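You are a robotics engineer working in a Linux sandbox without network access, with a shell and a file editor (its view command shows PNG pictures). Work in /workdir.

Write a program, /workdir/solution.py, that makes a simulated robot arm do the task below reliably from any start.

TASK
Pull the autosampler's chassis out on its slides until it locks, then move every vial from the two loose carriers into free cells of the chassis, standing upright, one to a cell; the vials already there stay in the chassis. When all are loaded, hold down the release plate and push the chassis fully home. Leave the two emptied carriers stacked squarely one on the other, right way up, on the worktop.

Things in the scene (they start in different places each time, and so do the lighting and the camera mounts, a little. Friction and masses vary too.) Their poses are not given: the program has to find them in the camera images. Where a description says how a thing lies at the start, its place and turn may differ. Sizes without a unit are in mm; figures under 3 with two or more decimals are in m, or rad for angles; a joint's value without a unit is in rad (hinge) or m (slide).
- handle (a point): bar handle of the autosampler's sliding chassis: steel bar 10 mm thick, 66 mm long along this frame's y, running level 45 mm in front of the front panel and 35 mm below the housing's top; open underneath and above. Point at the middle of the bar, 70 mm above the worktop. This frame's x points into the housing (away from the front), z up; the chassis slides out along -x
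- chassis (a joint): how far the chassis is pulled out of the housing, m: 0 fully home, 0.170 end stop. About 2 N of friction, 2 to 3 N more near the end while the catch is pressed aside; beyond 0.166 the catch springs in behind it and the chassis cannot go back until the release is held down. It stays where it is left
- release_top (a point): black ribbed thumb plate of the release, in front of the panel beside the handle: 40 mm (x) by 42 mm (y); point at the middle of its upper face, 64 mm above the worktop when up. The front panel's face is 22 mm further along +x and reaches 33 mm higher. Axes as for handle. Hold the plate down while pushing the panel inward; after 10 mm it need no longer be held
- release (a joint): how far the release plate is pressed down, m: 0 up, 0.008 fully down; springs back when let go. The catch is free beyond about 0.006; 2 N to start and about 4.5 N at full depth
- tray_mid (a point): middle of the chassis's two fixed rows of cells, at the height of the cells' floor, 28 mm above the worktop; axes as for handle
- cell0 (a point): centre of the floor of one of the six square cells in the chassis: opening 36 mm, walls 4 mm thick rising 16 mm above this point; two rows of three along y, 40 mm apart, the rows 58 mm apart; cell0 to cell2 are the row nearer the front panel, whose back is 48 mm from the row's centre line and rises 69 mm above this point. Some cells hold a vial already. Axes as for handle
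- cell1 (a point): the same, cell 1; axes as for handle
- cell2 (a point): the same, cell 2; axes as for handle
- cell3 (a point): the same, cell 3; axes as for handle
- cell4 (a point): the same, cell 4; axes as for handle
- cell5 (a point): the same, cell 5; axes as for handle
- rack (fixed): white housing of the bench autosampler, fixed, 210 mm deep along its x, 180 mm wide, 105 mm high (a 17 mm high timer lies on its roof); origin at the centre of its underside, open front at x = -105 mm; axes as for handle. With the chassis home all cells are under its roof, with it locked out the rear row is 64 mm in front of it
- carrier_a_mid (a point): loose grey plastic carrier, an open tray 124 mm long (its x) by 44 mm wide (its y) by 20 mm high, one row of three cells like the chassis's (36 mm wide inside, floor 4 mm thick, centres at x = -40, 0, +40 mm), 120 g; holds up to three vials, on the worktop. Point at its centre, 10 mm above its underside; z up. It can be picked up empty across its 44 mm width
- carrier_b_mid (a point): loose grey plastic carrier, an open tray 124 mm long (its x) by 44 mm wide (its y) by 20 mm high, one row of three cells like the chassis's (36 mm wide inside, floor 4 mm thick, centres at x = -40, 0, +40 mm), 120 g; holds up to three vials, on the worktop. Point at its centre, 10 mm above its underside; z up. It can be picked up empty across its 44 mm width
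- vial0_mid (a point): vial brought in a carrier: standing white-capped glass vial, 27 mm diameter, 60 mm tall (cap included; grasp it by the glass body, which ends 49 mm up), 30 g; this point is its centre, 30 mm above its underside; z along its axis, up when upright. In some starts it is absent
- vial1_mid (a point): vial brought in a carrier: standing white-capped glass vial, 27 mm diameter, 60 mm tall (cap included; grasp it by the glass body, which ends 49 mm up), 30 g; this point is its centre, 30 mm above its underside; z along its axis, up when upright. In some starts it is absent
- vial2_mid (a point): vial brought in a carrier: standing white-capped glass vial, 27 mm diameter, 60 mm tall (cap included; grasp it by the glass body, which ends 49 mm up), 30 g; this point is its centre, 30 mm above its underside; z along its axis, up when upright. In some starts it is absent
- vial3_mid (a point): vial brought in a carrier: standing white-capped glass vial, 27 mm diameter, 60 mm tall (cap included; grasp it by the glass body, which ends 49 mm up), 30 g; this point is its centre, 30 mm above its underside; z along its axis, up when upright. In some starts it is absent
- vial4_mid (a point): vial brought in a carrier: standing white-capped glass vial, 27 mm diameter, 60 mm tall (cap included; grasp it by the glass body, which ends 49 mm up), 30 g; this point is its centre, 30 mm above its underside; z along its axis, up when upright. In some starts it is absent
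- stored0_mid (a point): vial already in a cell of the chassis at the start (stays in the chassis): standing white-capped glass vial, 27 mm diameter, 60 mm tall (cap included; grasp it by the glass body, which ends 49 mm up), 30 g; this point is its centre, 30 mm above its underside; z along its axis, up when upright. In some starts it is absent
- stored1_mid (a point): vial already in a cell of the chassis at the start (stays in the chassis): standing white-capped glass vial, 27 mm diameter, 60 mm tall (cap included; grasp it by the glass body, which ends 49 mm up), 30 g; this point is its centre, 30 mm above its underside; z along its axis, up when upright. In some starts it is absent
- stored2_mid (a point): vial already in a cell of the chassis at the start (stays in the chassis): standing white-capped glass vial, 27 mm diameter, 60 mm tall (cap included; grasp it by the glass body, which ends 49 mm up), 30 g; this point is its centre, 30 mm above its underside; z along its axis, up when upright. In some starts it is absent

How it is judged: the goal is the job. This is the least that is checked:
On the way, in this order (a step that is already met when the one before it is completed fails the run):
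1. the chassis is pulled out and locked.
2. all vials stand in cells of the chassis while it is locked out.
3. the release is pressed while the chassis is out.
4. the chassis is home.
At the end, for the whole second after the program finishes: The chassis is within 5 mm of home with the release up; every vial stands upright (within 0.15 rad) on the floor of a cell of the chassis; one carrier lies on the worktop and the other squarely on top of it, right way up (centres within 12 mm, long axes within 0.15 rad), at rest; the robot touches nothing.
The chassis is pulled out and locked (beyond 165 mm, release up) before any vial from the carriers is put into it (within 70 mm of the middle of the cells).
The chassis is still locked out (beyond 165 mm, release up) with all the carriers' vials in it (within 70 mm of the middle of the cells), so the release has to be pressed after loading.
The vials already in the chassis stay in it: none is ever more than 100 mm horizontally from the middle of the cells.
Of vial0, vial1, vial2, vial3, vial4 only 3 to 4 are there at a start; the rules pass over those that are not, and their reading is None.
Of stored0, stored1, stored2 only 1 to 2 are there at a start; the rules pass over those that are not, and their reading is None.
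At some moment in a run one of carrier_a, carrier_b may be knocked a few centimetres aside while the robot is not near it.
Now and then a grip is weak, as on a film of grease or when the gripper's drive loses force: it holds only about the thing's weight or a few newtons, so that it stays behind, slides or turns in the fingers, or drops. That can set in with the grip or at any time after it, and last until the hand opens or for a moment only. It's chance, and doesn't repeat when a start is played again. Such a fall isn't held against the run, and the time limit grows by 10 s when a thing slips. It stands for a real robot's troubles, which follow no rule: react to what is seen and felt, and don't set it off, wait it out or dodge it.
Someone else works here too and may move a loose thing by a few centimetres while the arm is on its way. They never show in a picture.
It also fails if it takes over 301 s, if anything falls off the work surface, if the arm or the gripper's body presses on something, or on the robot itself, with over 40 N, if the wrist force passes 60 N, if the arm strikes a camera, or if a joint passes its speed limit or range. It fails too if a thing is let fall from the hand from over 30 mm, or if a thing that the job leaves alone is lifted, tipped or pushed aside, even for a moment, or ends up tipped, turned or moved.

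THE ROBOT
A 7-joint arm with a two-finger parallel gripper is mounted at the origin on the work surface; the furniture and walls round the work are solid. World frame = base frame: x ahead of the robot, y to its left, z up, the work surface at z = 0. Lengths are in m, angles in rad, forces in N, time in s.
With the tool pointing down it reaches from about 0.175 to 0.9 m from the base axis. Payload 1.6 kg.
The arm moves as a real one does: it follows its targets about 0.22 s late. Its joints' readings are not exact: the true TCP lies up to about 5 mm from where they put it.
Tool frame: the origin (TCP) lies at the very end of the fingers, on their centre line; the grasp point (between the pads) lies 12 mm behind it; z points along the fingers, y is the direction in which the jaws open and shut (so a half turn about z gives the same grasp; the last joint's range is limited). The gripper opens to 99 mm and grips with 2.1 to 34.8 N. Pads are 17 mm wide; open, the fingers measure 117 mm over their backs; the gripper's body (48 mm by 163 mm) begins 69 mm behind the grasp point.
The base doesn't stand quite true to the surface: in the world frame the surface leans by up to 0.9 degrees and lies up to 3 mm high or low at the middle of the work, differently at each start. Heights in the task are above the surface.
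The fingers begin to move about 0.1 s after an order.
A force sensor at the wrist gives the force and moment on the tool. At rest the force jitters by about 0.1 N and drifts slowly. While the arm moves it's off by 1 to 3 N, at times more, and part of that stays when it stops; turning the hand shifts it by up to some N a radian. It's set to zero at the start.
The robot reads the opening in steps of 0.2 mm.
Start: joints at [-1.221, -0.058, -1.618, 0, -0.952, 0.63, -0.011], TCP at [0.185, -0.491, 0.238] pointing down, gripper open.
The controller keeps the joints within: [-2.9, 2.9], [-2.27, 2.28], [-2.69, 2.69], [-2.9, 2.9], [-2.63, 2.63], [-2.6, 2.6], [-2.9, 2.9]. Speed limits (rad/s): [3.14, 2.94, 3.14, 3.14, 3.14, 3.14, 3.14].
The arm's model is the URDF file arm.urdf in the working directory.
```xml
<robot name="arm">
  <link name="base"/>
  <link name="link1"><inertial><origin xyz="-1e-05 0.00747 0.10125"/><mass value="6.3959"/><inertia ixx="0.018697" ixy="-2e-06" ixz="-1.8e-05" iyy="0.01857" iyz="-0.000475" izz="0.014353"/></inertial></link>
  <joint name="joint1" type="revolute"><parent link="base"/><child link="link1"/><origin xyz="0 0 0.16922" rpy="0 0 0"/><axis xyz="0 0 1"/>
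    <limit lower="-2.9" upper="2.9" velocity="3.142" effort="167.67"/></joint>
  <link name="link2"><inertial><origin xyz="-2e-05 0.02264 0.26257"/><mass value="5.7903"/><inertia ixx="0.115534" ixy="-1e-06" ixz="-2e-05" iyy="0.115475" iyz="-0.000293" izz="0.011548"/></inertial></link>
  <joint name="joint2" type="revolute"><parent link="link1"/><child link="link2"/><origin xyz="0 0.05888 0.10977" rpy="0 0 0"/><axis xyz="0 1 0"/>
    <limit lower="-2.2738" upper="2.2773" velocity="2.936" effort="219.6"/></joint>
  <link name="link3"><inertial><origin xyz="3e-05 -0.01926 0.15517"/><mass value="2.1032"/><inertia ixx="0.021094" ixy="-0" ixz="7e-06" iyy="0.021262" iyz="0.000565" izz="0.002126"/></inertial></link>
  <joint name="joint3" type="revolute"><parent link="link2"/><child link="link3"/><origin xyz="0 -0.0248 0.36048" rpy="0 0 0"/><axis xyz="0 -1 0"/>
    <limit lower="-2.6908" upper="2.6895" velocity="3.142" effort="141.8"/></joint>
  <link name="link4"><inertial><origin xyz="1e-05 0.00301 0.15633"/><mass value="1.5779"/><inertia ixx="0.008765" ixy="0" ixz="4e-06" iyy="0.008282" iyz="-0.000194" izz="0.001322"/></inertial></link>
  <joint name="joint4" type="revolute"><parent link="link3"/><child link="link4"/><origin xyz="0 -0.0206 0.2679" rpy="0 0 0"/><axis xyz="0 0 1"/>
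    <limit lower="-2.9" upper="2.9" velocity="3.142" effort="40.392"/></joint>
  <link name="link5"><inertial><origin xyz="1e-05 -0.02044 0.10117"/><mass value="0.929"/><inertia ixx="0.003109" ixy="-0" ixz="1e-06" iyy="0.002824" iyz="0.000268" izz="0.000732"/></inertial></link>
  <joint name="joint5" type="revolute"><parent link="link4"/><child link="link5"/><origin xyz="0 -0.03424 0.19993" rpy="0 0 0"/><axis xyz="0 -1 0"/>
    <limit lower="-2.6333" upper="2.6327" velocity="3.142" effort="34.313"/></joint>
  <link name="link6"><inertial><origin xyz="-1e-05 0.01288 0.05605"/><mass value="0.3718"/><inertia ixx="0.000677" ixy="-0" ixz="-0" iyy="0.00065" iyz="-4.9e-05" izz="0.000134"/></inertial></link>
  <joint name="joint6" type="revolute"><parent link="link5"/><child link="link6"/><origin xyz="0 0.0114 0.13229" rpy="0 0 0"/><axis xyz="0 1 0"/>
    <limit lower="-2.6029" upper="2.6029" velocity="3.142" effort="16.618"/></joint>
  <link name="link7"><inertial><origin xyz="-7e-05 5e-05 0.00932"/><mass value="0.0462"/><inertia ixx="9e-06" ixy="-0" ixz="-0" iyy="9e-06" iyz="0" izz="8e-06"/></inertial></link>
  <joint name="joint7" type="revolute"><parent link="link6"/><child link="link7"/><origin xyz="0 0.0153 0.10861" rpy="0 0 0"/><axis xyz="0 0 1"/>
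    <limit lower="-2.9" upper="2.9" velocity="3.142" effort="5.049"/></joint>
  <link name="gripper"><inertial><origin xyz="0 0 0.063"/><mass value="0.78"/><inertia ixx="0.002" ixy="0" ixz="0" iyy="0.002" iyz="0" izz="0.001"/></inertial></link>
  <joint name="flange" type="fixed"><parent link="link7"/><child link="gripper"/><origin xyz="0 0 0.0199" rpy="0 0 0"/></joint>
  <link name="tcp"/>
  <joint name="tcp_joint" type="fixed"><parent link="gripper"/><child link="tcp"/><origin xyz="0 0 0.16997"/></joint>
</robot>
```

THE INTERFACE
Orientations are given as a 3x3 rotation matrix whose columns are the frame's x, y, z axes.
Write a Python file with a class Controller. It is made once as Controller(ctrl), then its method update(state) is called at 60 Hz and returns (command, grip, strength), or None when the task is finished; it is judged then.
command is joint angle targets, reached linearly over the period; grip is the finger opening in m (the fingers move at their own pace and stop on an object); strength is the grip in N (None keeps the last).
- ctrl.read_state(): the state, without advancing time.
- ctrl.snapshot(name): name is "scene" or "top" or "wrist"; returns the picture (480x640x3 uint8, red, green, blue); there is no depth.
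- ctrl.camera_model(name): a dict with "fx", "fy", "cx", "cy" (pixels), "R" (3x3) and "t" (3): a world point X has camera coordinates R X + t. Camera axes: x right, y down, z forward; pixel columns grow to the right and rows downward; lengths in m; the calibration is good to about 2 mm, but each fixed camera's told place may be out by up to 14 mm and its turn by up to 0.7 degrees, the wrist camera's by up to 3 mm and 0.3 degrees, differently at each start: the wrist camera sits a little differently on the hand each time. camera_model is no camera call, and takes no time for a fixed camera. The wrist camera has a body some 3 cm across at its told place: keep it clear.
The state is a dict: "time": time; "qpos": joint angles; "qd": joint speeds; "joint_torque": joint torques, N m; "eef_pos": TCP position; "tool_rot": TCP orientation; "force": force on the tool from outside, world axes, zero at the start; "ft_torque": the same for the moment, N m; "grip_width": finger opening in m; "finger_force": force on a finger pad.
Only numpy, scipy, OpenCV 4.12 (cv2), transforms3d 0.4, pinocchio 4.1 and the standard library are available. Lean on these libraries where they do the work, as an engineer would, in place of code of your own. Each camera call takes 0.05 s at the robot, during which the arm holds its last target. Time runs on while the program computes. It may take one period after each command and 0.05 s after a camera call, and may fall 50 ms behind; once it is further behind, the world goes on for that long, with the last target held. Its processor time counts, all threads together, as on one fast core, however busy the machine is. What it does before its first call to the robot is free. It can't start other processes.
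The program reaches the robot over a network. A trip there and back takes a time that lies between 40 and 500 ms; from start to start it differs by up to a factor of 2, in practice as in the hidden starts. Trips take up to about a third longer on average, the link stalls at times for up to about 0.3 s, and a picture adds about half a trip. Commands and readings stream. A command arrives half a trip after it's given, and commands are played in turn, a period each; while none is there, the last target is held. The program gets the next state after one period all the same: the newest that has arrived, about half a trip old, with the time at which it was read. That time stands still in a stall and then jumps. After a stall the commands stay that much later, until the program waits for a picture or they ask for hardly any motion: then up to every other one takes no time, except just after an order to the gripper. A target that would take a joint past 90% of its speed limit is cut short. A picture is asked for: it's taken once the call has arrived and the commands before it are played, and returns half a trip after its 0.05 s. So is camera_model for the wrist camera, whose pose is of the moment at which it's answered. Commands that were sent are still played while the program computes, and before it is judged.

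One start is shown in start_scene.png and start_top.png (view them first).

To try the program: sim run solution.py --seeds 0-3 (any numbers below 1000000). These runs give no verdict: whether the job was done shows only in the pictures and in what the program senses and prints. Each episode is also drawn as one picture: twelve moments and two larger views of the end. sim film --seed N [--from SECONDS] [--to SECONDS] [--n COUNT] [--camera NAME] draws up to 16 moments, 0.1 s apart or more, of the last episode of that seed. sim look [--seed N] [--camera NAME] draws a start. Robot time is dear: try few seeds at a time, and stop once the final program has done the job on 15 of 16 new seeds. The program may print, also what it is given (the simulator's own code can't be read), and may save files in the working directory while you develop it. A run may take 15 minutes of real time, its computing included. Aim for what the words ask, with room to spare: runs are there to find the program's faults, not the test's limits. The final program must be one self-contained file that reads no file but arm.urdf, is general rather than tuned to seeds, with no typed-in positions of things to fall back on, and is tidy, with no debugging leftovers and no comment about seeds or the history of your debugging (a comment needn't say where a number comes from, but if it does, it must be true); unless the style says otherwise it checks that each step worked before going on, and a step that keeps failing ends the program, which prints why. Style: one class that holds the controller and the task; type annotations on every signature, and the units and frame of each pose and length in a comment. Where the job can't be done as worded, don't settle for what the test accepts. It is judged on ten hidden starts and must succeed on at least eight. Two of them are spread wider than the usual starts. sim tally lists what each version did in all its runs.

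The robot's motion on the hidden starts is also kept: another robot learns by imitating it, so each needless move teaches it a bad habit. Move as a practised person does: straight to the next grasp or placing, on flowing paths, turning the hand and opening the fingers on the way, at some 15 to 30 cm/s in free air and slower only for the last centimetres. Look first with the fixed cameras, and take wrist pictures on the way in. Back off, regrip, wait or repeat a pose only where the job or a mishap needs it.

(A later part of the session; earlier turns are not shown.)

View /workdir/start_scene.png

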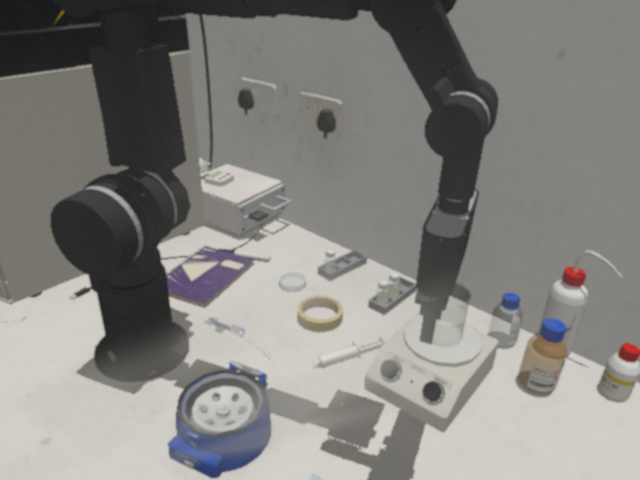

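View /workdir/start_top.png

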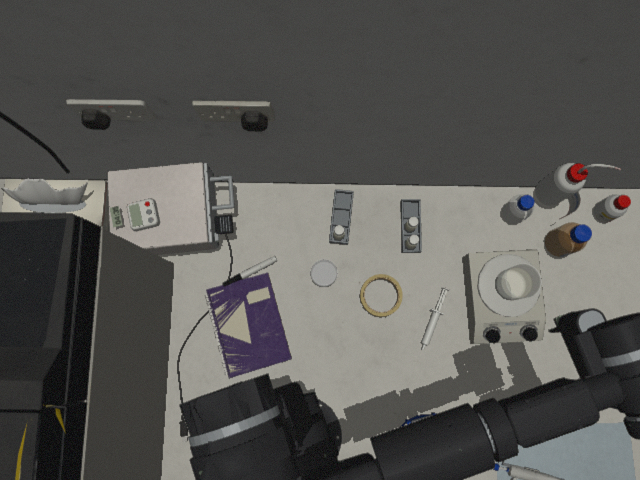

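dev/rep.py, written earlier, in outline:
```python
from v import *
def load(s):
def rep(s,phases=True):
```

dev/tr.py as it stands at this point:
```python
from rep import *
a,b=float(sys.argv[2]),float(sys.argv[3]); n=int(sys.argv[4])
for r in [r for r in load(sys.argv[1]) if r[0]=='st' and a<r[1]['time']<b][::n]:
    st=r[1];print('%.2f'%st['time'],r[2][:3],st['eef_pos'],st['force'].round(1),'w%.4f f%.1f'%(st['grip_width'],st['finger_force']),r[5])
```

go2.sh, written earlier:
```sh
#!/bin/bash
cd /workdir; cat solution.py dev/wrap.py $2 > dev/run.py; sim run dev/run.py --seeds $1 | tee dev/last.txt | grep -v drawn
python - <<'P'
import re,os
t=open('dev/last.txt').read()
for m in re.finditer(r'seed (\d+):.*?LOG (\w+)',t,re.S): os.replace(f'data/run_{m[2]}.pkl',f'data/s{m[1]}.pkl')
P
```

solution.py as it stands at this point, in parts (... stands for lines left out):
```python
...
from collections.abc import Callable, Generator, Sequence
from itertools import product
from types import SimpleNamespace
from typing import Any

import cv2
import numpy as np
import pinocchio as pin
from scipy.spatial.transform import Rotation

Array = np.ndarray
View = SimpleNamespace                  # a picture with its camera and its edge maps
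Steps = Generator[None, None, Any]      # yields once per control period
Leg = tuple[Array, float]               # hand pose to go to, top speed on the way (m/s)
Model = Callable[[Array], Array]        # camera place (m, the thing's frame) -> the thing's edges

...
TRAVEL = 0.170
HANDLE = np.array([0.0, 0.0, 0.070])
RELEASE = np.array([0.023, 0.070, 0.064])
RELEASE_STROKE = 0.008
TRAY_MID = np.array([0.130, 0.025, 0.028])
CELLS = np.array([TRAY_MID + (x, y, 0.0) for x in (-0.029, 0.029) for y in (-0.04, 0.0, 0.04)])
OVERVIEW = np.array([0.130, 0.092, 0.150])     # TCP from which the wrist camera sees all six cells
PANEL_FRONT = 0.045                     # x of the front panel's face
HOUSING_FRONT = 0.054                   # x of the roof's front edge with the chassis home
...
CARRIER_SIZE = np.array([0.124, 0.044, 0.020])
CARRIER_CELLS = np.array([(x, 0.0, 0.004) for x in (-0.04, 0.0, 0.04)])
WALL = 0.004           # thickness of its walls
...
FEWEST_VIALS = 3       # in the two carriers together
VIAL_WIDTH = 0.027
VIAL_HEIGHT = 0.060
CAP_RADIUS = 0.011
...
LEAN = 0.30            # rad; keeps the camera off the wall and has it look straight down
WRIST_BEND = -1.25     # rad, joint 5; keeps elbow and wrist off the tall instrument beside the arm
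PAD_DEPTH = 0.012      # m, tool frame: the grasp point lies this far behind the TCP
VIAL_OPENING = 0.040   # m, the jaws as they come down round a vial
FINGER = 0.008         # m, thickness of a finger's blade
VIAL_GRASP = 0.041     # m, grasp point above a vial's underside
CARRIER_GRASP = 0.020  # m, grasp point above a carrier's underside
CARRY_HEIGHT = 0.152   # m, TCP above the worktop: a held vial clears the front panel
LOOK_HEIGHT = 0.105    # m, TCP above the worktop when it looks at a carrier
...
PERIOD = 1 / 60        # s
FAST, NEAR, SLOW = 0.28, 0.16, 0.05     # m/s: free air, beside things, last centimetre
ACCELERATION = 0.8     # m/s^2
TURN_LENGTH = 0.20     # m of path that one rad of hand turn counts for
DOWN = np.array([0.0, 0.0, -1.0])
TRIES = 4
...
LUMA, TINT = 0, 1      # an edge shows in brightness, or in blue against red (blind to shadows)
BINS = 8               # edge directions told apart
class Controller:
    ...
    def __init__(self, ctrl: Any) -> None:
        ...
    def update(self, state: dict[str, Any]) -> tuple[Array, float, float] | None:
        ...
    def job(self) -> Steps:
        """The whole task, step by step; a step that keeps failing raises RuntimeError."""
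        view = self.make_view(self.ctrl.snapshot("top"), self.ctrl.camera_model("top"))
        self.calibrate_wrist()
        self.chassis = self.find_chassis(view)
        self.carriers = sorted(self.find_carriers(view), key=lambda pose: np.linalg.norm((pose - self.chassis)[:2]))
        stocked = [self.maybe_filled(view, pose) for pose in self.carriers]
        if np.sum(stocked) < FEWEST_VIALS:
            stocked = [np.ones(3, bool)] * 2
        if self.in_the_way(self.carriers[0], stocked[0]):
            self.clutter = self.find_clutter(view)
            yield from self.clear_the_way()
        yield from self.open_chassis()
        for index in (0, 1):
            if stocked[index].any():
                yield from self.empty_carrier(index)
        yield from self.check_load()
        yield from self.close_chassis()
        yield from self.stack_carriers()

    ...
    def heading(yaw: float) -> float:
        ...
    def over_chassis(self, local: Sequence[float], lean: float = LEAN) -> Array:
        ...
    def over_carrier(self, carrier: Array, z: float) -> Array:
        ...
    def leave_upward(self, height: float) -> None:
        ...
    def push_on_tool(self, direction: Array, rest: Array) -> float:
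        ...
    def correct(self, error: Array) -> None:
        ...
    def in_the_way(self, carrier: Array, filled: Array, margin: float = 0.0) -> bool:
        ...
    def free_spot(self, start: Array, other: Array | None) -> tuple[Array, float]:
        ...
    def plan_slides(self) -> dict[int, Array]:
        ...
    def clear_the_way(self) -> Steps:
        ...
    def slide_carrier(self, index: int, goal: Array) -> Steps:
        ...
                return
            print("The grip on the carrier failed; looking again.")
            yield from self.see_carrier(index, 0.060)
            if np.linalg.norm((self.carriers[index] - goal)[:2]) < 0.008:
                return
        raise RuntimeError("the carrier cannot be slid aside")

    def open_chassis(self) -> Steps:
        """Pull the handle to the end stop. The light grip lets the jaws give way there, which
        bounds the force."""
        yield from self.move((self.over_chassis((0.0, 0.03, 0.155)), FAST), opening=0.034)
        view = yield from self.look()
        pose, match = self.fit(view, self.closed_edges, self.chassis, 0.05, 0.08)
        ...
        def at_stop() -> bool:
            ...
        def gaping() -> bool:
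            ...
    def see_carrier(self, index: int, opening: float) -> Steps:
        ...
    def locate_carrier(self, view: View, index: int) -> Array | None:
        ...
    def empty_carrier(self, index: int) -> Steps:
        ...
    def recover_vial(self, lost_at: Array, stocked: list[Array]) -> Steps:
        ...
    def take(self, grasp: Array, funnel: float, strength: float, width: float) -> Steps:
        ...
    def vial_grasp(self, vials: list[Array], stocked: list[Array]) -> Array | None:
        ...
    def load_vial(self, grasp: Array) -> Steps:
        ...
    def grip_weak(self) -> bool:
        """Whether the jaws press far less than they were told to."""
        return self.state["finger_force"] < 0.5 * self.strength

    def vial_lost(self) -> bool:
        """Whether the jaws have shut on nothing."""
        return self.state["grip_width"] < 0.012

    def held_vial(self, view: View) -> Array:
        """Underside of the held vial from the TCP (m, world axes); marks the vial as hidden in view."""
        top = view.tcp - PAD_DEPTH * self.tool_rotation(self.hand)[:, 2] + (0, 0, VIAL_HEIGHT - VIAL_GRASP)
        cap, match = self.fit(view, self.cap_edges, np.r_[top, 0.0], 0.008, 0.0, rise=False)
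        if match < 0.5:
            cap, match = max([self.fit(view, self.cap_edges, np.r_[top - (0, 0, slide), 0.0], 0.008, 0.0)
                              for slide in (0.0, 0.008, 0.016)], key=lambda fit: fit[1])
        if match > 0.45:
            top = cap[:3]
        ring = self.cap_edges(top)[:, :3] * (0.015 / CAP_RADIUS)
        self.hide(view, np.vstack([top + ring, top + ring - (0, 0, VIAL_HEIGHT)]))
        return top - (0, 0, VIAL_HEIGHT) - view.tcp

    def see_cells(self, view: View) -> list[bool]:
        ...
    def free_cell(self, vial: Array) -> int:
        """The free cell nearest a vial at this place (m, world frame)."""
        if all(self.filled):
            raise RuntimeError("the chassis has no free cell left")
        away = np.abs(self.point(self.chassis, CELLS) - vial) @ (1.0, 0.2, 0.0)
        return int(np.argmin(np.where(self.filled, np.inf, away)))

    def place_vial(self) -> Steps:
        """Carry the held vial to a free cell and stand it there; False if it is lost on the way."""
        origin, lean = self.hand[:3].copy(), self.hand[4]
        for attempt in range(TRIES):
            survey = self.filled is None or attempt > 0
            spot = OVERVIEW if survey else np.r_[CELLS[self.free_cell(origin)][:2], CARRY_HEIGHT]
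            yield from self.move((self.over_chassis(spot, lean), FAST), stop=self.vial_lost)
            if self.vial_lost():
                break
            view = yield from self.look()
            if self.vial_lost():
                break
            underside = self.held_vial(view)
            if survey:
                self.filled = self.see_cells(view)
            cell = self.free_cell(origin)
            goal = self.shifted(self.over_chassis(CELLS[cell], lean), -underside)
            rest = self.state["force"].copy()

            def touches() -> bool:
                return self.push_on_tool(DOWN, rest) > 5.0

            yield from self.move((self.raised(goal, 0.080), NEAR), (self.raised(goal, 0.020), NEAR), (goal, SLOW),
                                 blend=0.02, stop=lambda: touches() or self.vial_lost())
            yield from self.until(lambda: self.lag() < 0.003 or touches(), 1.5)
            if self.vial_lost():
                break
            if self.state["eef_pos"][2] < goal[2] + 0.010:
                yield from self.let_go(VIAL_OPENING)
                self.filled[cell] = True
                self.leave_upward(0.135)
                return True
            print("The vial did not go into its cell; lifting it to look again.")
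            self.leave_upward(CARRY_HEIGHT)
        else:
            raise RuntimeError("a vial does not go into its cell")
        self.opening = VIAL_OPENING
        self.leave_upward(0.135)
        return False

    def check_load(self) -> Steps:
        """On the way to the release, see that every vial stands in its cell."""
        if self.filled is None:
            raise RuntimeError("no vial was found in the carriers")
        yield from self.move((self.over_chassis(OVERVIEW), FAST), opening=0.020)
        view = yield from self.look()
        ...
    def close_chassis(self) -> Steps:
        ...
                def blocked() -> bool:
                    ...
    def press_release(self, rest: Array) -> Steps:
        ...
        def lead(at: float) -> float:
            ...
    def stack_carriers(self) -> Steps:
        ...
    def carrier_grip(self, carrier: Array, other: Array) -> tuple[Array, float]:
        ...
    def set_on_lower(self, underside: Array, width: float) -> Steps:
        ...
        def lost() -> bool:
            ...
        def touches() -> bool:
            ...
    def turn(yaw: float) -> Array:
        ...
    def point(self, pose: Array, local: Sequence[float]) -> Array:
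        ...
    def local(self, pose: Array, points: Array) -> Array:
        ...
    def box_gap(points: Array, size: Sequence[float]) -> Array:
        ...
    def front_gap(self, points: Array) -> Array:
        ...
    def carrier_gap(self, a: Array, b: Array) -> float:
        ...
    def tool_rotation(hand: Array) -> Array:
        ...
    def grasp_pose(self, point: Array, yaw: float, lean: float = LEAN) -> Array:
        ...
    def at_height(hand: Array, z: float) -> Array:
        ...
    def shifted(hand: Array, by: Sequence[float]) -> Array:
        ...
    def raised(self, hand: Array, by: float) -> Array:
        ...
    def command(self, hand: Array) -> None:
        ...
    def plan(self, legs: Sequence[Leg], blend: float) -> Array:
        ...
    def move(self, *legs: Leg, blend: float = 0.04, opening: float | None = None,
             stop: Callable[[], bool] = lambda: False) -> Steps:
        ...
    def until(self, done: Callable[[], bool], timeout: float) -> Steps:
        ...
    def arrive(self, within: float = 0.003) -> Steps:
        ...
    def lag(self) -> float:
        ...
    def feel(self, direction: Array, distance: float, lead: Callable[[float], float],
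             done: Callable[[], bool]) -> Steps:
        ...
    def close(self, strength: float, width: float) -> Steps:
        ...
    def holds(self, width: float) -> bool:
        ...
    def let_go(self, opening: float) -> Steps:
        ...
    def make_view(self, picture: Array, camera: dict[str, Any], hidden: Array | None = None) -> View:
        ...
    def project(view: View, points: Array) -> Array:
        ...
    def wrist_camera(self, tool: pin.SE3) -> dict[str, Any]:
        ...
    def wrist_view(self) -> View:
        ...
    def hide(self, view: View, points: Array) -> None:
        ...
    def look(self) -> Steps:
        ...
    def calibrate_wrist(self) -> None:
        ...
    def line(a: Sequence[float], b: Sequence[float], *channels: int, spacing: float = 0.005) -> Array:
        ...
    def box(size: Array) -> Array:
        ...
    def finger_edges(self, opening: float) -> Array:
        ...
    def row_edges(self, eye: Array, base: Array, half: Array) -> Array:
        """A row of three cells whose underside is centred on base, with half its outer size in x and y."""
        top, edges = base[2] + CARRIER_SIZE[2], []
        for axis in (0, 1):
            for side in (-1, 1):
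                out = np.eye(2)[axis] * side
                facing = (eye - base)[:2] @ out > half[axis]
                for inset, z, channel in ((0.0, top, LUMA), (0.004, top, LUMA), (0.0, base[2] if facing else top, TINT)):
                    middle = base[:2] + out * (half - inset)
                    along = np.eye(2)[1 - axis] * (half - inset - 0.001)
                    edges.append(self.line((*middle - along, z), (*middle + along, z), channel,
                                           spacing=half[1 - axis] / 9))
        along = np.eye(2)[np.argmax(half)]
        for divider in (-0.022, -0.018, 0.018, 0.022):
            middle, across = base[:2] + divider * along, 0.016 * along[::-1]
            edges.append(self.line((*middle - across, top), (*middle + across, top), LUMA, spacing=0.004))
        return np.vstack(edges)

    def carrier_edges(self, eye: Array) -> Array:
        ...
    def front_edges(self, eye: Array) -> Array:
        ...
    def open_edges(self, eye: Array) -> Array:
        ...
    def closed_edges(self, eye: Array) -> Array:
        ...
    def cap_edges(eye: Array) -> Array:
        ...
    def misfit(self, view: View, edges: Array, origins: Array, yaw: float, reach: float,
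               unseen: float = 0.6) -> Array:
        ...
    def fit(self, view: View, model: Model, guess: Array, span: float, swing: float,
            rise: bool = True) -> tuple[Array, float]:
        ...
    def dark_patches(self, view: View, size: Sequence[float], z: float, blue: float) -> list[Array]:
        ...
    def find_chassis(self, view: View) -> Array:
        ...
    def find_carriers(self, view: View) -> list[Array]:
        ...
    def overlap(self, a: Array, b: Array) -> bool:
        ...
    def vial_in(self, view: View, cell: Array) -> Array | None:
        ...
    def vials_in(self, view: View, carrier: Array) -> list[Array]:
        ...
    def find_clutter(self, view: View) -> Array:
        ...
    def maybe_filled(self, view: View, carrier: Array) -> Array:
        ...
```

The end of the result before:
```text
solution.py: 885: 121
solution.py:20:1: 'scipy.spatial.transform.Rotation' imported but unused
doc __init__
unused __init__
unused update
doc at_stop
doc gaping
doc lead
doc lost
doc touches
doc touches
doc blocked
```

```bash
cd /workdir && cat > dev/t7.py <<'E'
from rep import *
A=[];B=[]
for s in (0,1,2,4,5,284,252,260,111,400,401,402,403,404):
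    L=load(s); chk=False
    for r in L:
        if r[0]=='pic': chk=r[4]=='check_load'
        if r[0]=='fit' and r[8]=='held_vial': A.append((r[6]-r[2])[:2]*1000)
        if r[0]=='fit' and chk and r[8]=='vial_in' and r[7]>.47: B.append((r[6]-r[2])[:2]*1000)
for X in (A,B): X=np.array(X); print(len(X),X.mean(0),X.std(0),np.abs(X).max(0))
print(np.round(A,1).T)
E
python dev/t7.py; sed -n 883,887p solution.py; grep -n "def place_vial" -A42 solution.py
```

```text
48 [ 0.0052 -0.3385] [0.5929 0.3267] [1.5  1.25]
67 [-0.3265  0.0672] [0.8738 1.0934] [2.625 3.   ]
[[ 0.  -0.1  0.5  0.4  0.5 -0.4  0.   0.  -0.5 -0.6 -0.6 -0.1 -0.4  0.2  1.  -0.6  0.   0.4  0.4  0.8  0.4  0.4  0.2  1.1  1.5 -0.7 -0.1  0.4 -0.6
  -0.8  0.  -0.5  0.7 -0.7  0.   0.5  0.2  0.5 -0.7 -0.2 -1.3 -1.  -0.5  0.2  1.   0.  -0.7  0.3]
 [-0.4 -0.4 -0.4 -0.4 -0.8 -0.4 -0.8  0.  -0.6  0.   0.   0.   0.   0.1 -0.5 -0.6 -0.8 -1.3 -0.4 -0.3 -0.4 -0.4 -0.6 -0.3 -0.4 -0.4  0.1 -0.8 -0.5
   0.1 -1.  -0.3  0.  -0.5 -0.3 -0.3  0.3  0.  -0.8 -0.5  0.3  0.  -0.5  0.  -0.3 -0.5 -0.8 -0.3]]
                out = np.eye(2)[axis] * side
                facing = (eye - base)[:2] @ out > half[axis]
                for inset, z, channel in ((0.0, top, LUMA), (0.004, top, LUMA), (0.0, base[2] if facing else top, TINT)):
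                    middle = base[:2] + out * (half - inset)
                    along = np.eye(2)[1 - axis] * (half - inset - 0.001)
444:    def place_vial(self) -> Steps:
445-        """Carry the held vial to a free cell and stand it there; False if it is lost on the way."""
446-        origin, lean = self.hand[:3].copy(), self.hand[4]
447-        for attempt in range(TRIES):
448-            survey = self.filled is None or attempt > 0
449-            spot = OVERVIEW if survey else np.r_[CELLS[self.free_cell(origin)][:2], CARRY_HEIGHT]
450-            yield from self.move((self.over_chassis(spot, lean), FAST), stop=self.vial_lost)
451-            if self.vial_lost():
452-                break
453-            view = yield from self.look()
454-            if self.vial_lost():
455-                break
456-            underside = self.held_vial(view)
457-            if survey:
458-                self.filled = self.see_cells(view)
459-            cell = self.free_cell(origin)
460-            goal = self.shifted(self.over_chassis(CELLS[cell], lean), -underside)
461-            rest = self.state["force"].copy()
462-
463-            def touches() -> bool:
464-                return self.push_on_tool(DOWN, rest) > 5.0
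465-
466-            yield from self.move((self.raised(goal, 0.080), NEAR), (self.raised(goal, 0.020), NEAR), (goal, SLOW),
467-                                 blend=0.02, stop=lambda: touches() or self.vial_lost())
468-            yield from self.until(lambda: self.lag() < 0.003 or touches(), 1.5)
469-            if self.vial_lost():
470-                break
471-            if self.state["eef_pos"][2] < goal[2] + 0.010:
472-                yield from self.let_go(VIAL_OPENING)
473-                self.filled[cell] = True
474-                self.leave_upward(0.135)
475-                return True
476-            print("The vial did not go into its cell; lifting it to look again.")
477-            self.leave_upward(CARRY_HEIGHT)
478-        else:
479-            raise RuntimeError("a vial does not go into its cell")
480-        self.opening = VIAL_OPENING
481-        self.leave_upward(0.135)
482-        return False
483-
484-    def check_load(self) -> Steps:
485-        """On the way to the release, see that every vial stands in its cell."""
486-        if self.filled is None:
```

```bash
cd /workdir && cat > dev/p11.py <<'E'
exec(open('dev/ed.py').read())
between("    def place_vial(","            yield from self.until(lambda: self.lag() < 0.003 or touches()",'''    def place_vial(self) -> Steps:
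        """Carry the held vial to a free cell and stand it there; False if it is lost on the way.
        The cells are looked at on the way in with the first vial, and again after a miss."""
        origin, lean = self.hand[:3].copy(), self.hand[4]
        underside = self.held_cap() - (0, 0, VIAL_HEIGHT)       # m from the TCP, world axes
        rest = self.state["force"].copy()
        for attempt in range(TRIES):
            if self.filled is None or attempt > 0:
                if (yield from self.move((self.over_chassis(OVERVIEW, lean), FAST), stop=self.vial_lost)):
                    view = yield from self.look()
                if self.vial_lost():
                    break
                underside = self.held_vial(view)
                self.filled = self.see_cells(view)
            else:
                swing = self.over_chassis(TRAY_MID)[3] - self.hand[3]
                underside = self.turn(swing) @ underside
            cell = self.free_cell(origin)
            goal = self.shifted(self.over_chassis(CELLS[cell], lean), -underside)

            def touches() -> bool:
                if np.linalg.norm(self.state["eef_pos"] - goal[:3]) > 0.075:
                    rest[:] = self.state["force"]
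                return self.push_on_tool(DOWN, rest) > 5.0

            above = self.at_height(goal, self.chassis[2] + CARRY_HEIGHT)
            yield from self.move((above, FAST), (self.raised(goal, 0.020), NEAR), (goal, SLOW),
                                 blend=0.035, stop=lambda: touches() or self.vial_lost())
''')
rep('''        underside = self.held_cap() - (0, 0, VIAL_HEIGHT)       # m from the TCP, world axes
''','''        underside = self.held_cap(self.over_chassis(TRAY_MID, lean)) - (0, 0, VIAL_HEIGHT)  # m from the TCP, world axes
''')
rep('''            else:
                swing = self.over_chassis(TRAY_MID)[3] - self.hand[3]
                underside = self.turn(swing) @ underside
''','')
rep('''    def held_vial(''','''    def held_cap(self, hand: Array) -> Array:
        """Where the top of a well gripped vial is from the TCP (m, world axes) at this hand pose."""
        return (0, 0, VIAL_HEIGHT - VIAL_GRASP) - PAD_DEPTH * self.tool_rotation(hand)[:, 2]

    def held_vial(''')
rep("top = view.tcp - PAD_DEPTH * self.tool_rotation(self.hand)[:, 2] + (0, 0, VIAL_HEIGHT - VIAL_GRASP)","top = view.tcp + self.held_cap(self.hand)")
rep("from scipy.spatial.transform import Rotation\n","")
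rep("for inset, z, channel in ((0.0, top, LUMA), (0.004, top, LUMA), (0.0, base[2] if facing else top, TINT)):","outline = base[2] if facing else top\n                for inset, z, channel in ((0.0, top, LUMA), (WALL, top, LUMA), (0.0, outline, TINT)):")
rep('''        """A row of three cells whose underside is centred on base, with half its outer size in x and y."""''','''        """A row of three cells whose underside is centred on base (m); half is half its size (m) in x and y."""''')
save()
E
python dev/p11.py; awk 'length>120{print FILENAME": "FNR": "length}' solution.py; python -m pyflakes solution.py
cat > dev/drop.py <<'E'

_Log=Controller
class Controller(_Log):
    _k=0; _t=0; _pull=0; _weak=True; _done=False
    def update(s,st):
        r=super().update(st)
        if r is None: return r
        g=s.script; names=[]
        while g is not None and hasattr(g,'gi_code'): names.append(g.gi_code.co_name); g=g.gi_yieldfrom
        q,o,f=r
        if 'open_chassis' in names and s._weak:
            if o==0:
                s._pull+=1
                if s._pull>40: f=2.1
            elif s._pull: s._weak=False
        if 'place_vial' in names and not s._done:
            s._t+=1
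            if 55<=s._t<80: o=0.031
            if s._t==80: s._done=True
        return q,o,f
E
dev/go2.sh 406 dev/drop.py; python dev/rep.py 406 | cut -c1-150
```

```text
seed 406: ran (21.02 s, 0.78 s of it while the program computed)
  peaks (forces smoothed over 0.04 s; joint_speed as a share of its limit): {'wrist_N': 12.26, 'joint_speed': 0.46}
  printed:
    LOG 3ccca3eb
    The handle slipped; gripping it again.
    The vial slipped from the fingers.
    Stopped: a vial fell, and it is lying on its side or out of the fingers' reach.
1 run
  0.15 PIC top 
  0.43 PIC wrist update
          fit cap_edges maybe_filled [ 0.4448 -0.1922  0.064   0.    ] d [-2.7  8.   0.   0. ] 0.42
          fit cap_edges maybe_filled [ 0.4842 -0.1853  0.064   0.    ] d [-0.8  0.8  0.   0. ] 0.91
          fit cap_edges maybe_filled [ 0.5213 -0.1732  0.064   0.    ] d [-1.  -1.3  0.   0. ] 0.89
          fit cap_edges maybe_filled [ 0.3726 -0.268   0.064   0.    ] d [2.7 1.  0.  0. ] 0.93
          fit cap_edges maybe_filled [ 0.4063 -0.2764  0.064   0.    ] d [-1.   6.5  0.   0. ] 0.40
          fit cap_edges maybe_filled [ 0.4438 -0.3044  0.064   0.    ] d [-1.  -7.5  0.   0. ] 0.40
  0.00 open_chassis/move                                            [ 0.1852 -0.4908  0.2379] w0.0991 prevpeak 0.0 [0. 0. 0.]
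  3.86 open_chassis/look/arrive/until                               [0.4473 0.0333 0.1619] w0.0341 prevpeak 3.3 [-0.2  0.8 -0.5]
  4.54 PIC wrist open_chassis
          fit closed_edges open_chassis [0.5052 0.0855 0.003  1.5628] d [  4.7   6.2   3.  -13.9] 0.59
  4.31 open_chassis/move                                            [0.4692 0.0768 0.1554] w0.0341 prevpeak 2.1 [-1.  -0.8 -0.5]
  5.46 open_chassis/arrive/until                                    [0.5055 0.0849 0.0992] w0.0341 prevpeak 2.3 [-0.9 -1.1 -0.4]
  5.75 open_chassis/close/until                                     [0.5078 0.0853 0.0671] w0.0341 prevpeak 1.8 [-0.3 -0.8 -0.5]
  6.10 open_chassis/move                                            [0.5094 0.085  0.0649] w0.0098 prevpeak 1.3 [ -0.2 -11.4   3.4]
  7.62 open_chassis/feel                                            [ 0.5089 -0.0723  0.0638] w0.0209 prevpeak 11.9 [ 3.6  3.8 -2. ]
  7.64 open_chassis/arrive/until                                    [ 0.5089 -0.0737  0.0638] w0.0236 prevpeak 5.6 [ 3.9  4.  -2. ]
  7.91 open_chassis/let_go/until                                    [ 0.5088 -0.0881  0.0639] w0.0523 prevpeak 6.0 [ 3.2  3.6 -1.3]
  7.95 open_chassis/close/until                                     [ 0.5088 -0.089   0.0639] w0.0539 prevpeak 5.0 [ 3.   3.5 -1.4]
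  9.45 open_chassis/let_go/until                                    [ 0.5073 -0.0885  0.0634] w0.0144 prevpeak 12.3 [ 1.4 11.4 -0.5]
  9.68 empty_carrier/see_carrier/move                               [ 0.5073 -0.0891  0.0634] w0.0163 prevpeak 11.6 [-0.2 -0.8 -0.1]
 10.80 empty_carrier/see_carrier/look/arrive/until                  [ 0.4877 -0.1507  0.1113] w0.0347 prevpeak 3.0 [-2.  -0.6  1.1]
 11.37 PIC wrist see_carrier
          fit carrier_edges locate_carrier [ 0.4885 -0.1834  0.0015  0.3292] d [ -1.1  -3.5  -1.5 -32.6] 0.77
          fit cap_edges vial_in [ 0.486  -0.1826  0.0655  0.    ] d [-2.5  0.8  0.   0. ] 0.84
          fit cap_edges vial_in [ 0.5246 -0.1709  0.0655  0.    ] d [-1.7 -0.5  0.   0. ] 0.85
 11.13 empty_carrier/load_vial/take/move                            [ 0.4769 -0.1832  0.1092] w0.0399 prevpeak 2.6 [-1.  -1.6 -0.2]
 12.47 empty_carrier/load_vial/take/arrive/until                    [ 0.4894 -0.183   0.0722] w0.0399 prevpeak 2.0 [-0.9 -0.6 -0.1]
 12.81 empty_carrier/load_vial/take/close/until                     [ 0.488  -0.1827  0.0383] w0.0399 prevpeak 1.7 [-1.1 -0.8  0.1]
 13.10 empty_carrier/load_vial/place_vial/move                      [ 0.4897 -0.183   0.0362] w0.0272 prevpeak 1.5 [-1.   0.4  0.3]
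 14.82 empty_carrier/load_vial/place_vial/look/arrive/until         [ 0.4343 -0.0131  0.1558] w0.0201 prevpeak 6.9 [-1.  -0.9 -0.4]
 15.50 PIC wrist place_vial
 15.29 empty_carrier/see_carrier/move                               [0.4143 0.044  0.1542] w0.0004 prevpeak 2.0 [-0.3 -0.9  0.1]
 16.78 empty_carrier/see_carrier/look/arrive/until                  [ 0.4628 -0.1446  0.1145] w0.0399 prevpeak 2.7 [-1.3 -2.6 -0.5]
 17.42 PIC wrist see_carrier
          fit carrier_edges locate_carrier [ 0.4893 -0.1839  0.002   0.3292] d [ 0.8 -0.5  0.5  0. ] 0.79
          fit cap_edges vial_in [ 0.49   -0.1904  0.066   0.    ] d [ 0.8 -6.5  0.   0. ] 0.38
          fit cap_edges vial_in [ 0.5254 -0.1715  0.066   0.    ] d [-1.7 -0.5  0.   0. ] 0.85
 17.18 empty_carrier/recover_vial/move                              [ 0.4731 -0.1858  0.1059] w0.0399 prevpeak 3.0 [-1.  -0.6 -0.4]
 19.03 empty_carrier/recover_vial/look/arrive/until                 [0.3884 0.0052 0.1575] w0.0399 prevpeak 2.6 [-0.5  0.5 -1.3]
 19.67 PIC wrist recover_vial
          fit cap_edges recover_vial [0.4999 0.0099 0.065  0.    ] d [ 86.7 -35.5   0.    0. ] 0.37
 19.45                                                              [0.3697 0.0445 0.1568] w0.0399 prevpeak 2.3 [-0.9 -0.4 -0.2]
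```

View /workdir/m1.png

```bash
cd /workdir && python dev/tr.py 406 5.9 9.8 5; python dev/tr.py 406 14 15.3 4
```

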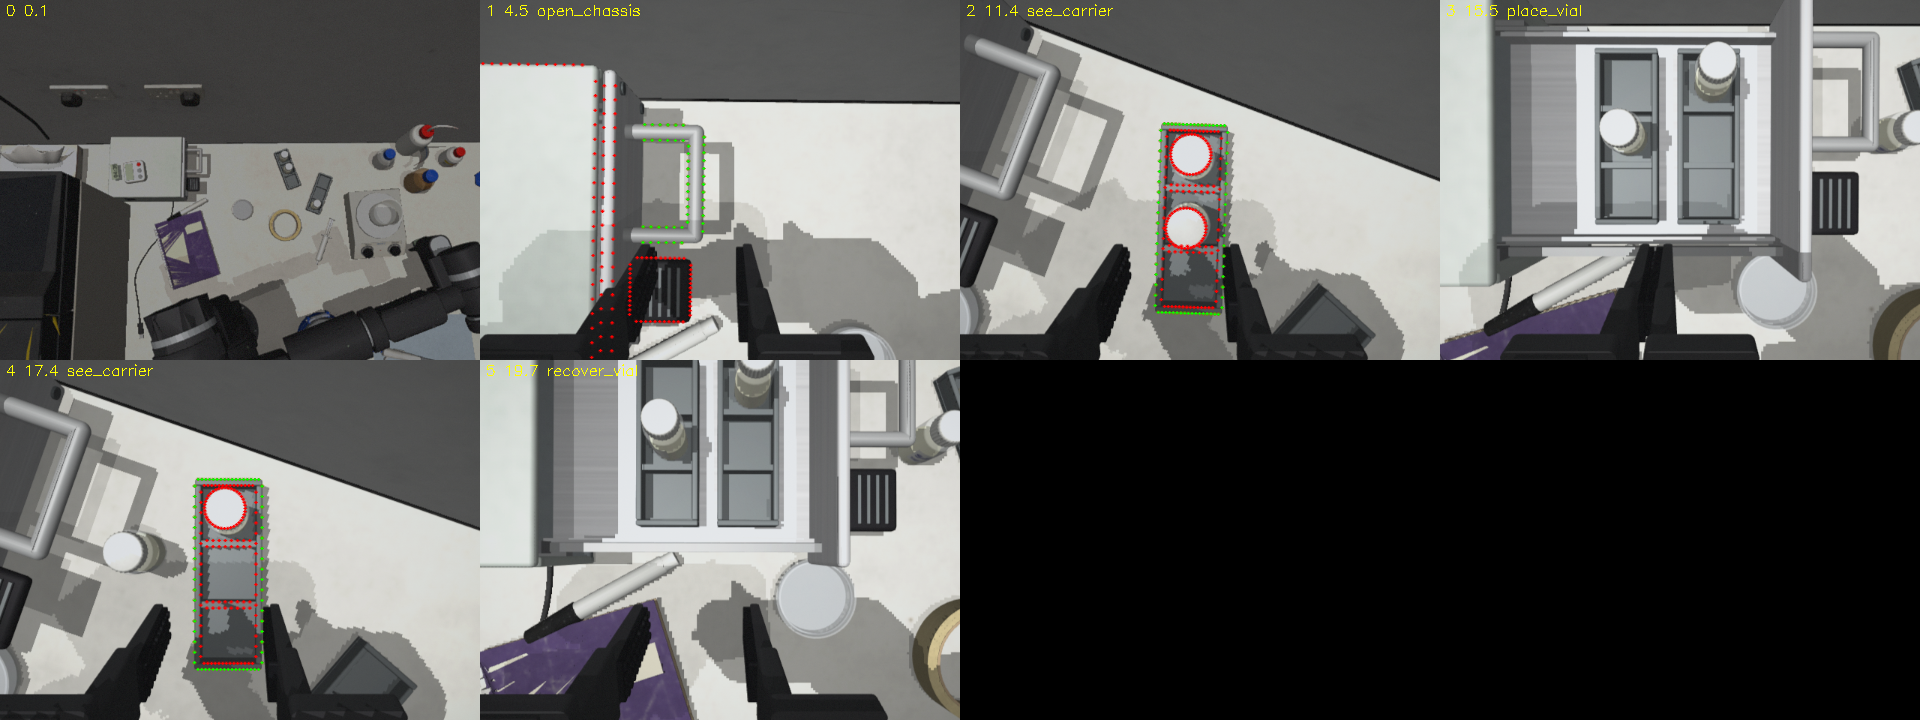

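```text
5.92 [0.5088 0.0855 0.0635] [0.5092 0.0856 0.0655] [-0.6 -0.7 -0.4] w0.0341 f0.0 open_chassis/close/until
5.99 [0.5088 0.0855 0.0635] [0.5095 0.0856 0.0654] [-0.8 -0.5 -0.3] w0.0309 f0.0 open_chassis/close/until
6.07 [0.5088 0.0855 0.0635] [0.5094 0.0856 0.0651] [-0.9 -0.2 -0.3] w0.0153 f0.0 open_chassis/close/until
6.16 [0.5088 0.0826 0.0635] [0.5094 0.0849 0.0649] [-2.4 -2.5  8.5] w0.0098 f6.0 open_chassis/move
6.25 [0.5087 0.0743 0.0635] [0.5094 0.0849 0.0649] [-2.6 -2.7  8.3] w0.0098 f6.0 open_chassis/move
6.33 [0.5086 0.0615 0.0635] [0.5094 0.0849 0.0649] [-3.  -1.2  8.2] w0.0098 f6.0 open_chassis/move
6.41 [0.5085 0.0482 0.0635] [0.5094 0.0848 0.0649] [-3.8  2.4  7.6] w0.0098 f6.0 open_chassis/move
6.47 [0.5084 0.0349 0.0635] [0.5094 0.0831 0.0648] [-4.4  3.4  8.1] w0.0098 f6.0 open_chassis/move
6.58 [0.5083 0.0215 0.0635] [0.5095 0.0743 0.0647] [-1.2  2.9  2.7] w0.0100 f2.1 open_chassis/move
6.64 [0.5082 0.0082 0.0635] [0.5095 0.0673 0.0644] [-1.2  2.9  3.5] w0.0100 f2.1 open_chassis/move
6.75 [ 0.5081 -0.0051  0.0635] [0.5095 0.0518 0.0643] [-0.7  2.1  1.5] w0.0098 f2.1 open_chassis/move
6.83 [ 0.508  -0.0185  0.0635] [0.5094 0.0391 0.0643] [0.3 2.4 0. ] w0.0098 f2.1 open_chassis/move
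6.92 [ 0.5079 -0.0318  0.0635] [0.5094 0.026  0.0642] [ 0.7  2.5 -1.6] w0.0098 f2.1 open_chassis/move
7.00 [ 0.5078 -0.0446  0.0635] [0.5094 0.0127 0.0641] [ 0.2  2.8 -1.6] w0.0098 f2.1 open_chassis/move
7.08 [ 0.5077 -0.056   0.0635] [ 0.5094 -0.0005  0.064 ] [ 0.7  2.8 -1.5] w0.0098 f2.1 open_chassis/move
7.14 [ 0.5076 -0.0657  0.0635] [ 0.5094 -0.0099  0.064 ] [ 1.8  3.2 -3.4] w0.0098 f2.1 open_chassis/move
7.25 [ 0.5075 -0.0738  0.0635] [ 0.5093 -0.027   0.0639] [ 3.1  1.1 -1.6] w0.0098 f2.1 open_chassis/move
7.33 [ 0.5075 -0.0802  0.0635] [ 0.5092 -0.0396  0.0639] [ 2.7  1.8 -3.3] w0.0098 f2.1 open_chassis/move
7.42 [ 0.5074 -0.0848  0.0635] [ 0.509  -0.051   0.0639] [ 2.5  1.8 -2.6] w0.0098 f2.1 open_chassis/move
7.49 [ 0.5074 -0.089   0.0635] [ 0.509  -0.06    0.0639] [ 2.1  1.5 -2.7] w0.0098 f2.1 open_chassis/move
7.58 [ 0.5074 -0.0923  0.0635] [ 0.5089 -0.0681  0.0638] [ 3.6  3.8 -2.4] w0.0134 f2.2 open_chassis/move
7.66 [ 0.5074 -0.0925  0.0635] [ 0.5089 -0.0749  0.0638] [ 4.2  4.  -1.3] w0.0261 f2.1 open_chassis/arrive/until
7.74 [ 0.5074 -0.0925  0.0635] [ 0.5088 -0.0805  0.0639] [ 2.8  4.  -1.9] w0.0372 f2.1 open_chassis/arrive/until
7.83 [ 0.5074 -0.0925  0.0635] [ 0.5088 -0.0855  0.0639] [ 2.7  3.5 -1.6] w0.0470 f2.1 open_chassis/arrive/until
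7.91 [ 0.5074 -0.0925  0.0635] [ 0.5088 -0.0881  0.0639] [ 3.2  3.6 -1.3] w0.0523 f2.1 open_chassis/let_go/until
7.99 [ 0.5074 -0.0925  0.0635] [ 0.5088 -0.0896  0.0639] [ 3.5  3.7 -1.7] w0.0552 f2.1 open_chassis/close/until
8.07 [ 0.5074 -0.0925  0.0635] [ 0.5088 -0.089   0.0638] [ 4.3 11.2 -2.3] w0.0460 f6.1 open_chassis/close/until
8.17 [ 0.5074 -0.0925  0.0635] [ 0.5078 -0.0902  0.0635] [-0.8 -1.4 -0.2] w0.0205 f0.0 open_chassis/close/until
8.25 [ 0.5074 -0.0925  0.0635] [ 0.5073 -0.0896  0.0634] [ 2.1 11.9 -1.6] w0.0165 f6.1 open_chassis/close/until
8.33 [ 0.5074 -0.0925  0.0635] [ 0.5073 -0.0885  0.0634] [ 1.5 11.2 -0.3] w0.0144 f6.0 open_chassis/close/until
8.41 [ 0.5074 -0.0925  0.0635] [ 0.5073 -0.0885  0.0634] [ 1.4 11.5 -0.5] w0.0144 f6.0 open_chassis/close/until
8.49 [ 0.5074 -0.0925  0.0635] [ 0.5073 -0.0885  0.0634] [ 1.4 11.4 -0.5] w0.0144 f6.0 open_chassis/close/until
8.57 [ 0.5074 -0.0925  0.0635] [ 0.5073 -0.0885  0.0634] [ 1.4 11.5 -0.5] w0.0144 f6.0 open_chassis/close/until
8.67 [ 0.5074 -0.0925  0.0635] [ 0.5073 -0.0885  0.0634] [ 1.6 11.4 -0.4] w0.0144 f6.0 open_chassis/close/until
8.74 [ 0.5074 -0.0925  0.0635] [ 0.5073 -0.0885  0.0634] [ 1.5 11.4 -0.5] w0.0144 f6.0 open_chassis/close/until
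8.83 [ 0.5074 -0.0925  0.0635] [ 0.5073 -0.0885  0.0634] [ 1.5 11.5 -0.5] w0.0144 f6.0 open_chassis/close/until
8.92 [ 0.5074 -0.0925  0.0635] [ 0.5073 -0.0885  0.0634] [ 1.4 11.3 -0.4] w0.0144 f6.0 open_chassis/close/until
8.97 [ 0.5074 -0.0925  0.0635] [ 0.5073 -0.0885  0.0634] [ 1.5 11.5 -0.5] w0.0144 f6.0 open_chassis/close/until
9.07 [ 0.5074 -0.0925  0.0635] [ 0.5073 -0.0885  0.0634] [ 1.5 11.4 -0.6] w0.0144 f6.0 open_chassis/close/until
9.16 [ 0.5074 -0.0925  0.0635] [ 0.5073 -0.0885  0.0634] [ 1.5 11.4 -0.4] w0.0144 f6.0 open_chassis/close/until
9.25 [ 0.5074 -0.0925  0.0635] [ 0.5073 -0.0885  0.0634] [ 1.5 11.4 -0.6] w0.0144 f6.0 open_chassis/close/until
9.32 [ 0.5074 -0.0925  0.0635] [ 0.5073 -0.0885  0.0634] [ 1.4 11.3 -0.3] w0.0144 f6.0 open_chassis/close/until
9.41 [ 0.5074 -0.0925  0.0635] [ 0.5073 -0.0885  0.0634] [ 1.4 11.5 -0.5] w0.0144 f6.0 open_chassis/close/until
9.49 [ 0.5074 -0.0925  0.0635] [ 0.5073 -0.0885  0.0634] [ 1.3 11.4 -0.5] w0.0144 f6.0 open_chassis/let_go/until
9.58 [ 0.5074 -0.0925  0.0635] [ 0.5073 -0.0885  0.0634] [ 1.6 11.4 -0.7] w0.0144 f6.0 open_chassis/let_go/until
9.66 [ 0.5074 -0.0925  0.0635] [ 0.5073 -0.0885  0.0634] [ 1.5 11.5 -0.6] w0.0144 f6.0 open_chassis/let_go/until
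9.75 [ 0.5074 -0.0911  0.0659] [ 0.5067 -0.0917  0.0633] [-0.7 -1.4 -0.7] w0.0247 f0.0 empty_carrier/see_carrier/move
14.01 [ 0.4682 -0.1195  0.1544] [ 0.4888 -0.1771  0.1324] [ 0.  -0.9  1.2] w0.0263 f8.0 empty_carrier/load_vial/place_vial/move
14.06 [ 0.4623 -0.1018  0.1543] [ 0.4875 -0.1731  0.1395] [-0.2 -1.1  1.1] w0.0263 f8.0 empty_carrier/load_vial/place_vial/move
14.14 [ 0.4564 -0.0841  0.1541] [ 0.4844 -0.1632  0.1479] [-0.9 -1.3  1.5] w0.0263 f8.0 empty_carrier/load_vial/place_vial/move
14.20 [ 0.4505 -0.0664  0.154 ] [ 0.4811 -0.1534  0.1513] [-0.9 -2.   0.4] w0.0263 f8.0 empty_carrier/load_vial/place_vial/move
14.28 [ 0.4446 -0.0487  0.1538] [ 0.4758 -0.1377  0.1536] [ 0.2 -1.4 -0. ] w0.0288 f0.0 empty_carrier/load_vial/place_vial/move
14.33 [ 0.4387 -0.031   0.1537] [ 0.4712 -0.1238  0.1545] [-1.  -0.9 -0.7] w0.0303 f0.0 empty_carrier/load_vial/place_vial/move
14.41 [ 0.4328 -0.0133  0.1535] [ 0.465  -0.105   0.1553] [-0.3 -1.4 -0.9] w0.0309 f0.0 empty_carrier/load_vial/place_vial/move
14.46 [0.4269 0.0043 0.1534] [ 0.4608 -0.0921  0.1556] [-0.9 -1.6 -0.9] w0.0309 f0.0 empty_carrier/load_vial/place_vial/move
14.46 [0.4219 0.0194 0.1532] [ 0.4608 -0.0921  0.1556] [-0.9 -1.6 -0.9] w0.0309 f0.0 empty_carrier/load_vial/place_vial/move
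14.61 [0.418  0.0311 0.1531] [ 0.4478 -0.0527  0.1558] [-1.7 -1.6 -0.8] w0.0309 f0.0 empty_carrier/load_vial/place_vial/move
14.68 [0.4152 0.0394 0.1531] [ 0.4425 -0.0368  0.1559] [-1.3 -0.1 -0.8] w0.0309 f0.0 empty_carrier/load_vial/place_vial/move
14.74 [0.4139 0.0434 0.153 ] [ 0.4386 -0.0253  0.1561] [-1.9 -1.  -0.2] w0.0309 f0.0 empty_carrier/load_vial/place_vial/move
14.79 [0.4129 0.0463 0.153 ] [ 0.4358 -0.0174  0.156 ] [-1.3 -1.2 -0.8] w0.0251 f0.0 empty_carrier/load_vial/place_vial/move
14.88 [0.4129 0.0463 0.153 ] [ 0.4305 -0.0022  0.1553] [-0.2 -1.1 -0.8] w0.0073 f0.0 empty_carrier/load_vial/place_vial/look/arrive/until
14.93 [0.4129 0.0463 0.153 ] [0.4267 0.009  0.1549] [-0.5 -0.5 -0.7] w0.0021 f0.0 empty_carrier/load_vial/place_vial/look/arrive/until
15.01 [0.4129 0.0463 0.153 ] [0.4223 0.0221 0.1549] [-1.2 -0.4  0.4] w0.0004 f0.0 empty_carrier/load_vial/place_vial/look/arrive/until
15.07 [0.4129 0.0463 0.153 ] [0.4192 0.0312 0.155 ] [-0.3 -0.7  0.1] w0.0004 f0.0 empty_carrier/load_vial/place_vial/look/arrive/until
15.14 [0.4129 0.0463 0.153 ] [0.417  0.0377 0.155 ] [-0.6  0.6  0.3] w0.0004 f0.0 empty_carrier/load_vial/place_vial/look/arrive/until
15.20 [0.4129 0.0463 0.153 ] [0.4157 0.0413 0.1549] [0.  0.2 0.4] w0.0004 f0.0 empty_carrier/load_vial/place_vial/look/arrive/until
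15.28 [0.4129 0.0463 0.153 ] [0.4145 0.0437 0.1544] [-0.3 -1.   0.3] w0.0004 f0.0 empty_carrier/load_vial/place_vial/look/arrive/until
```

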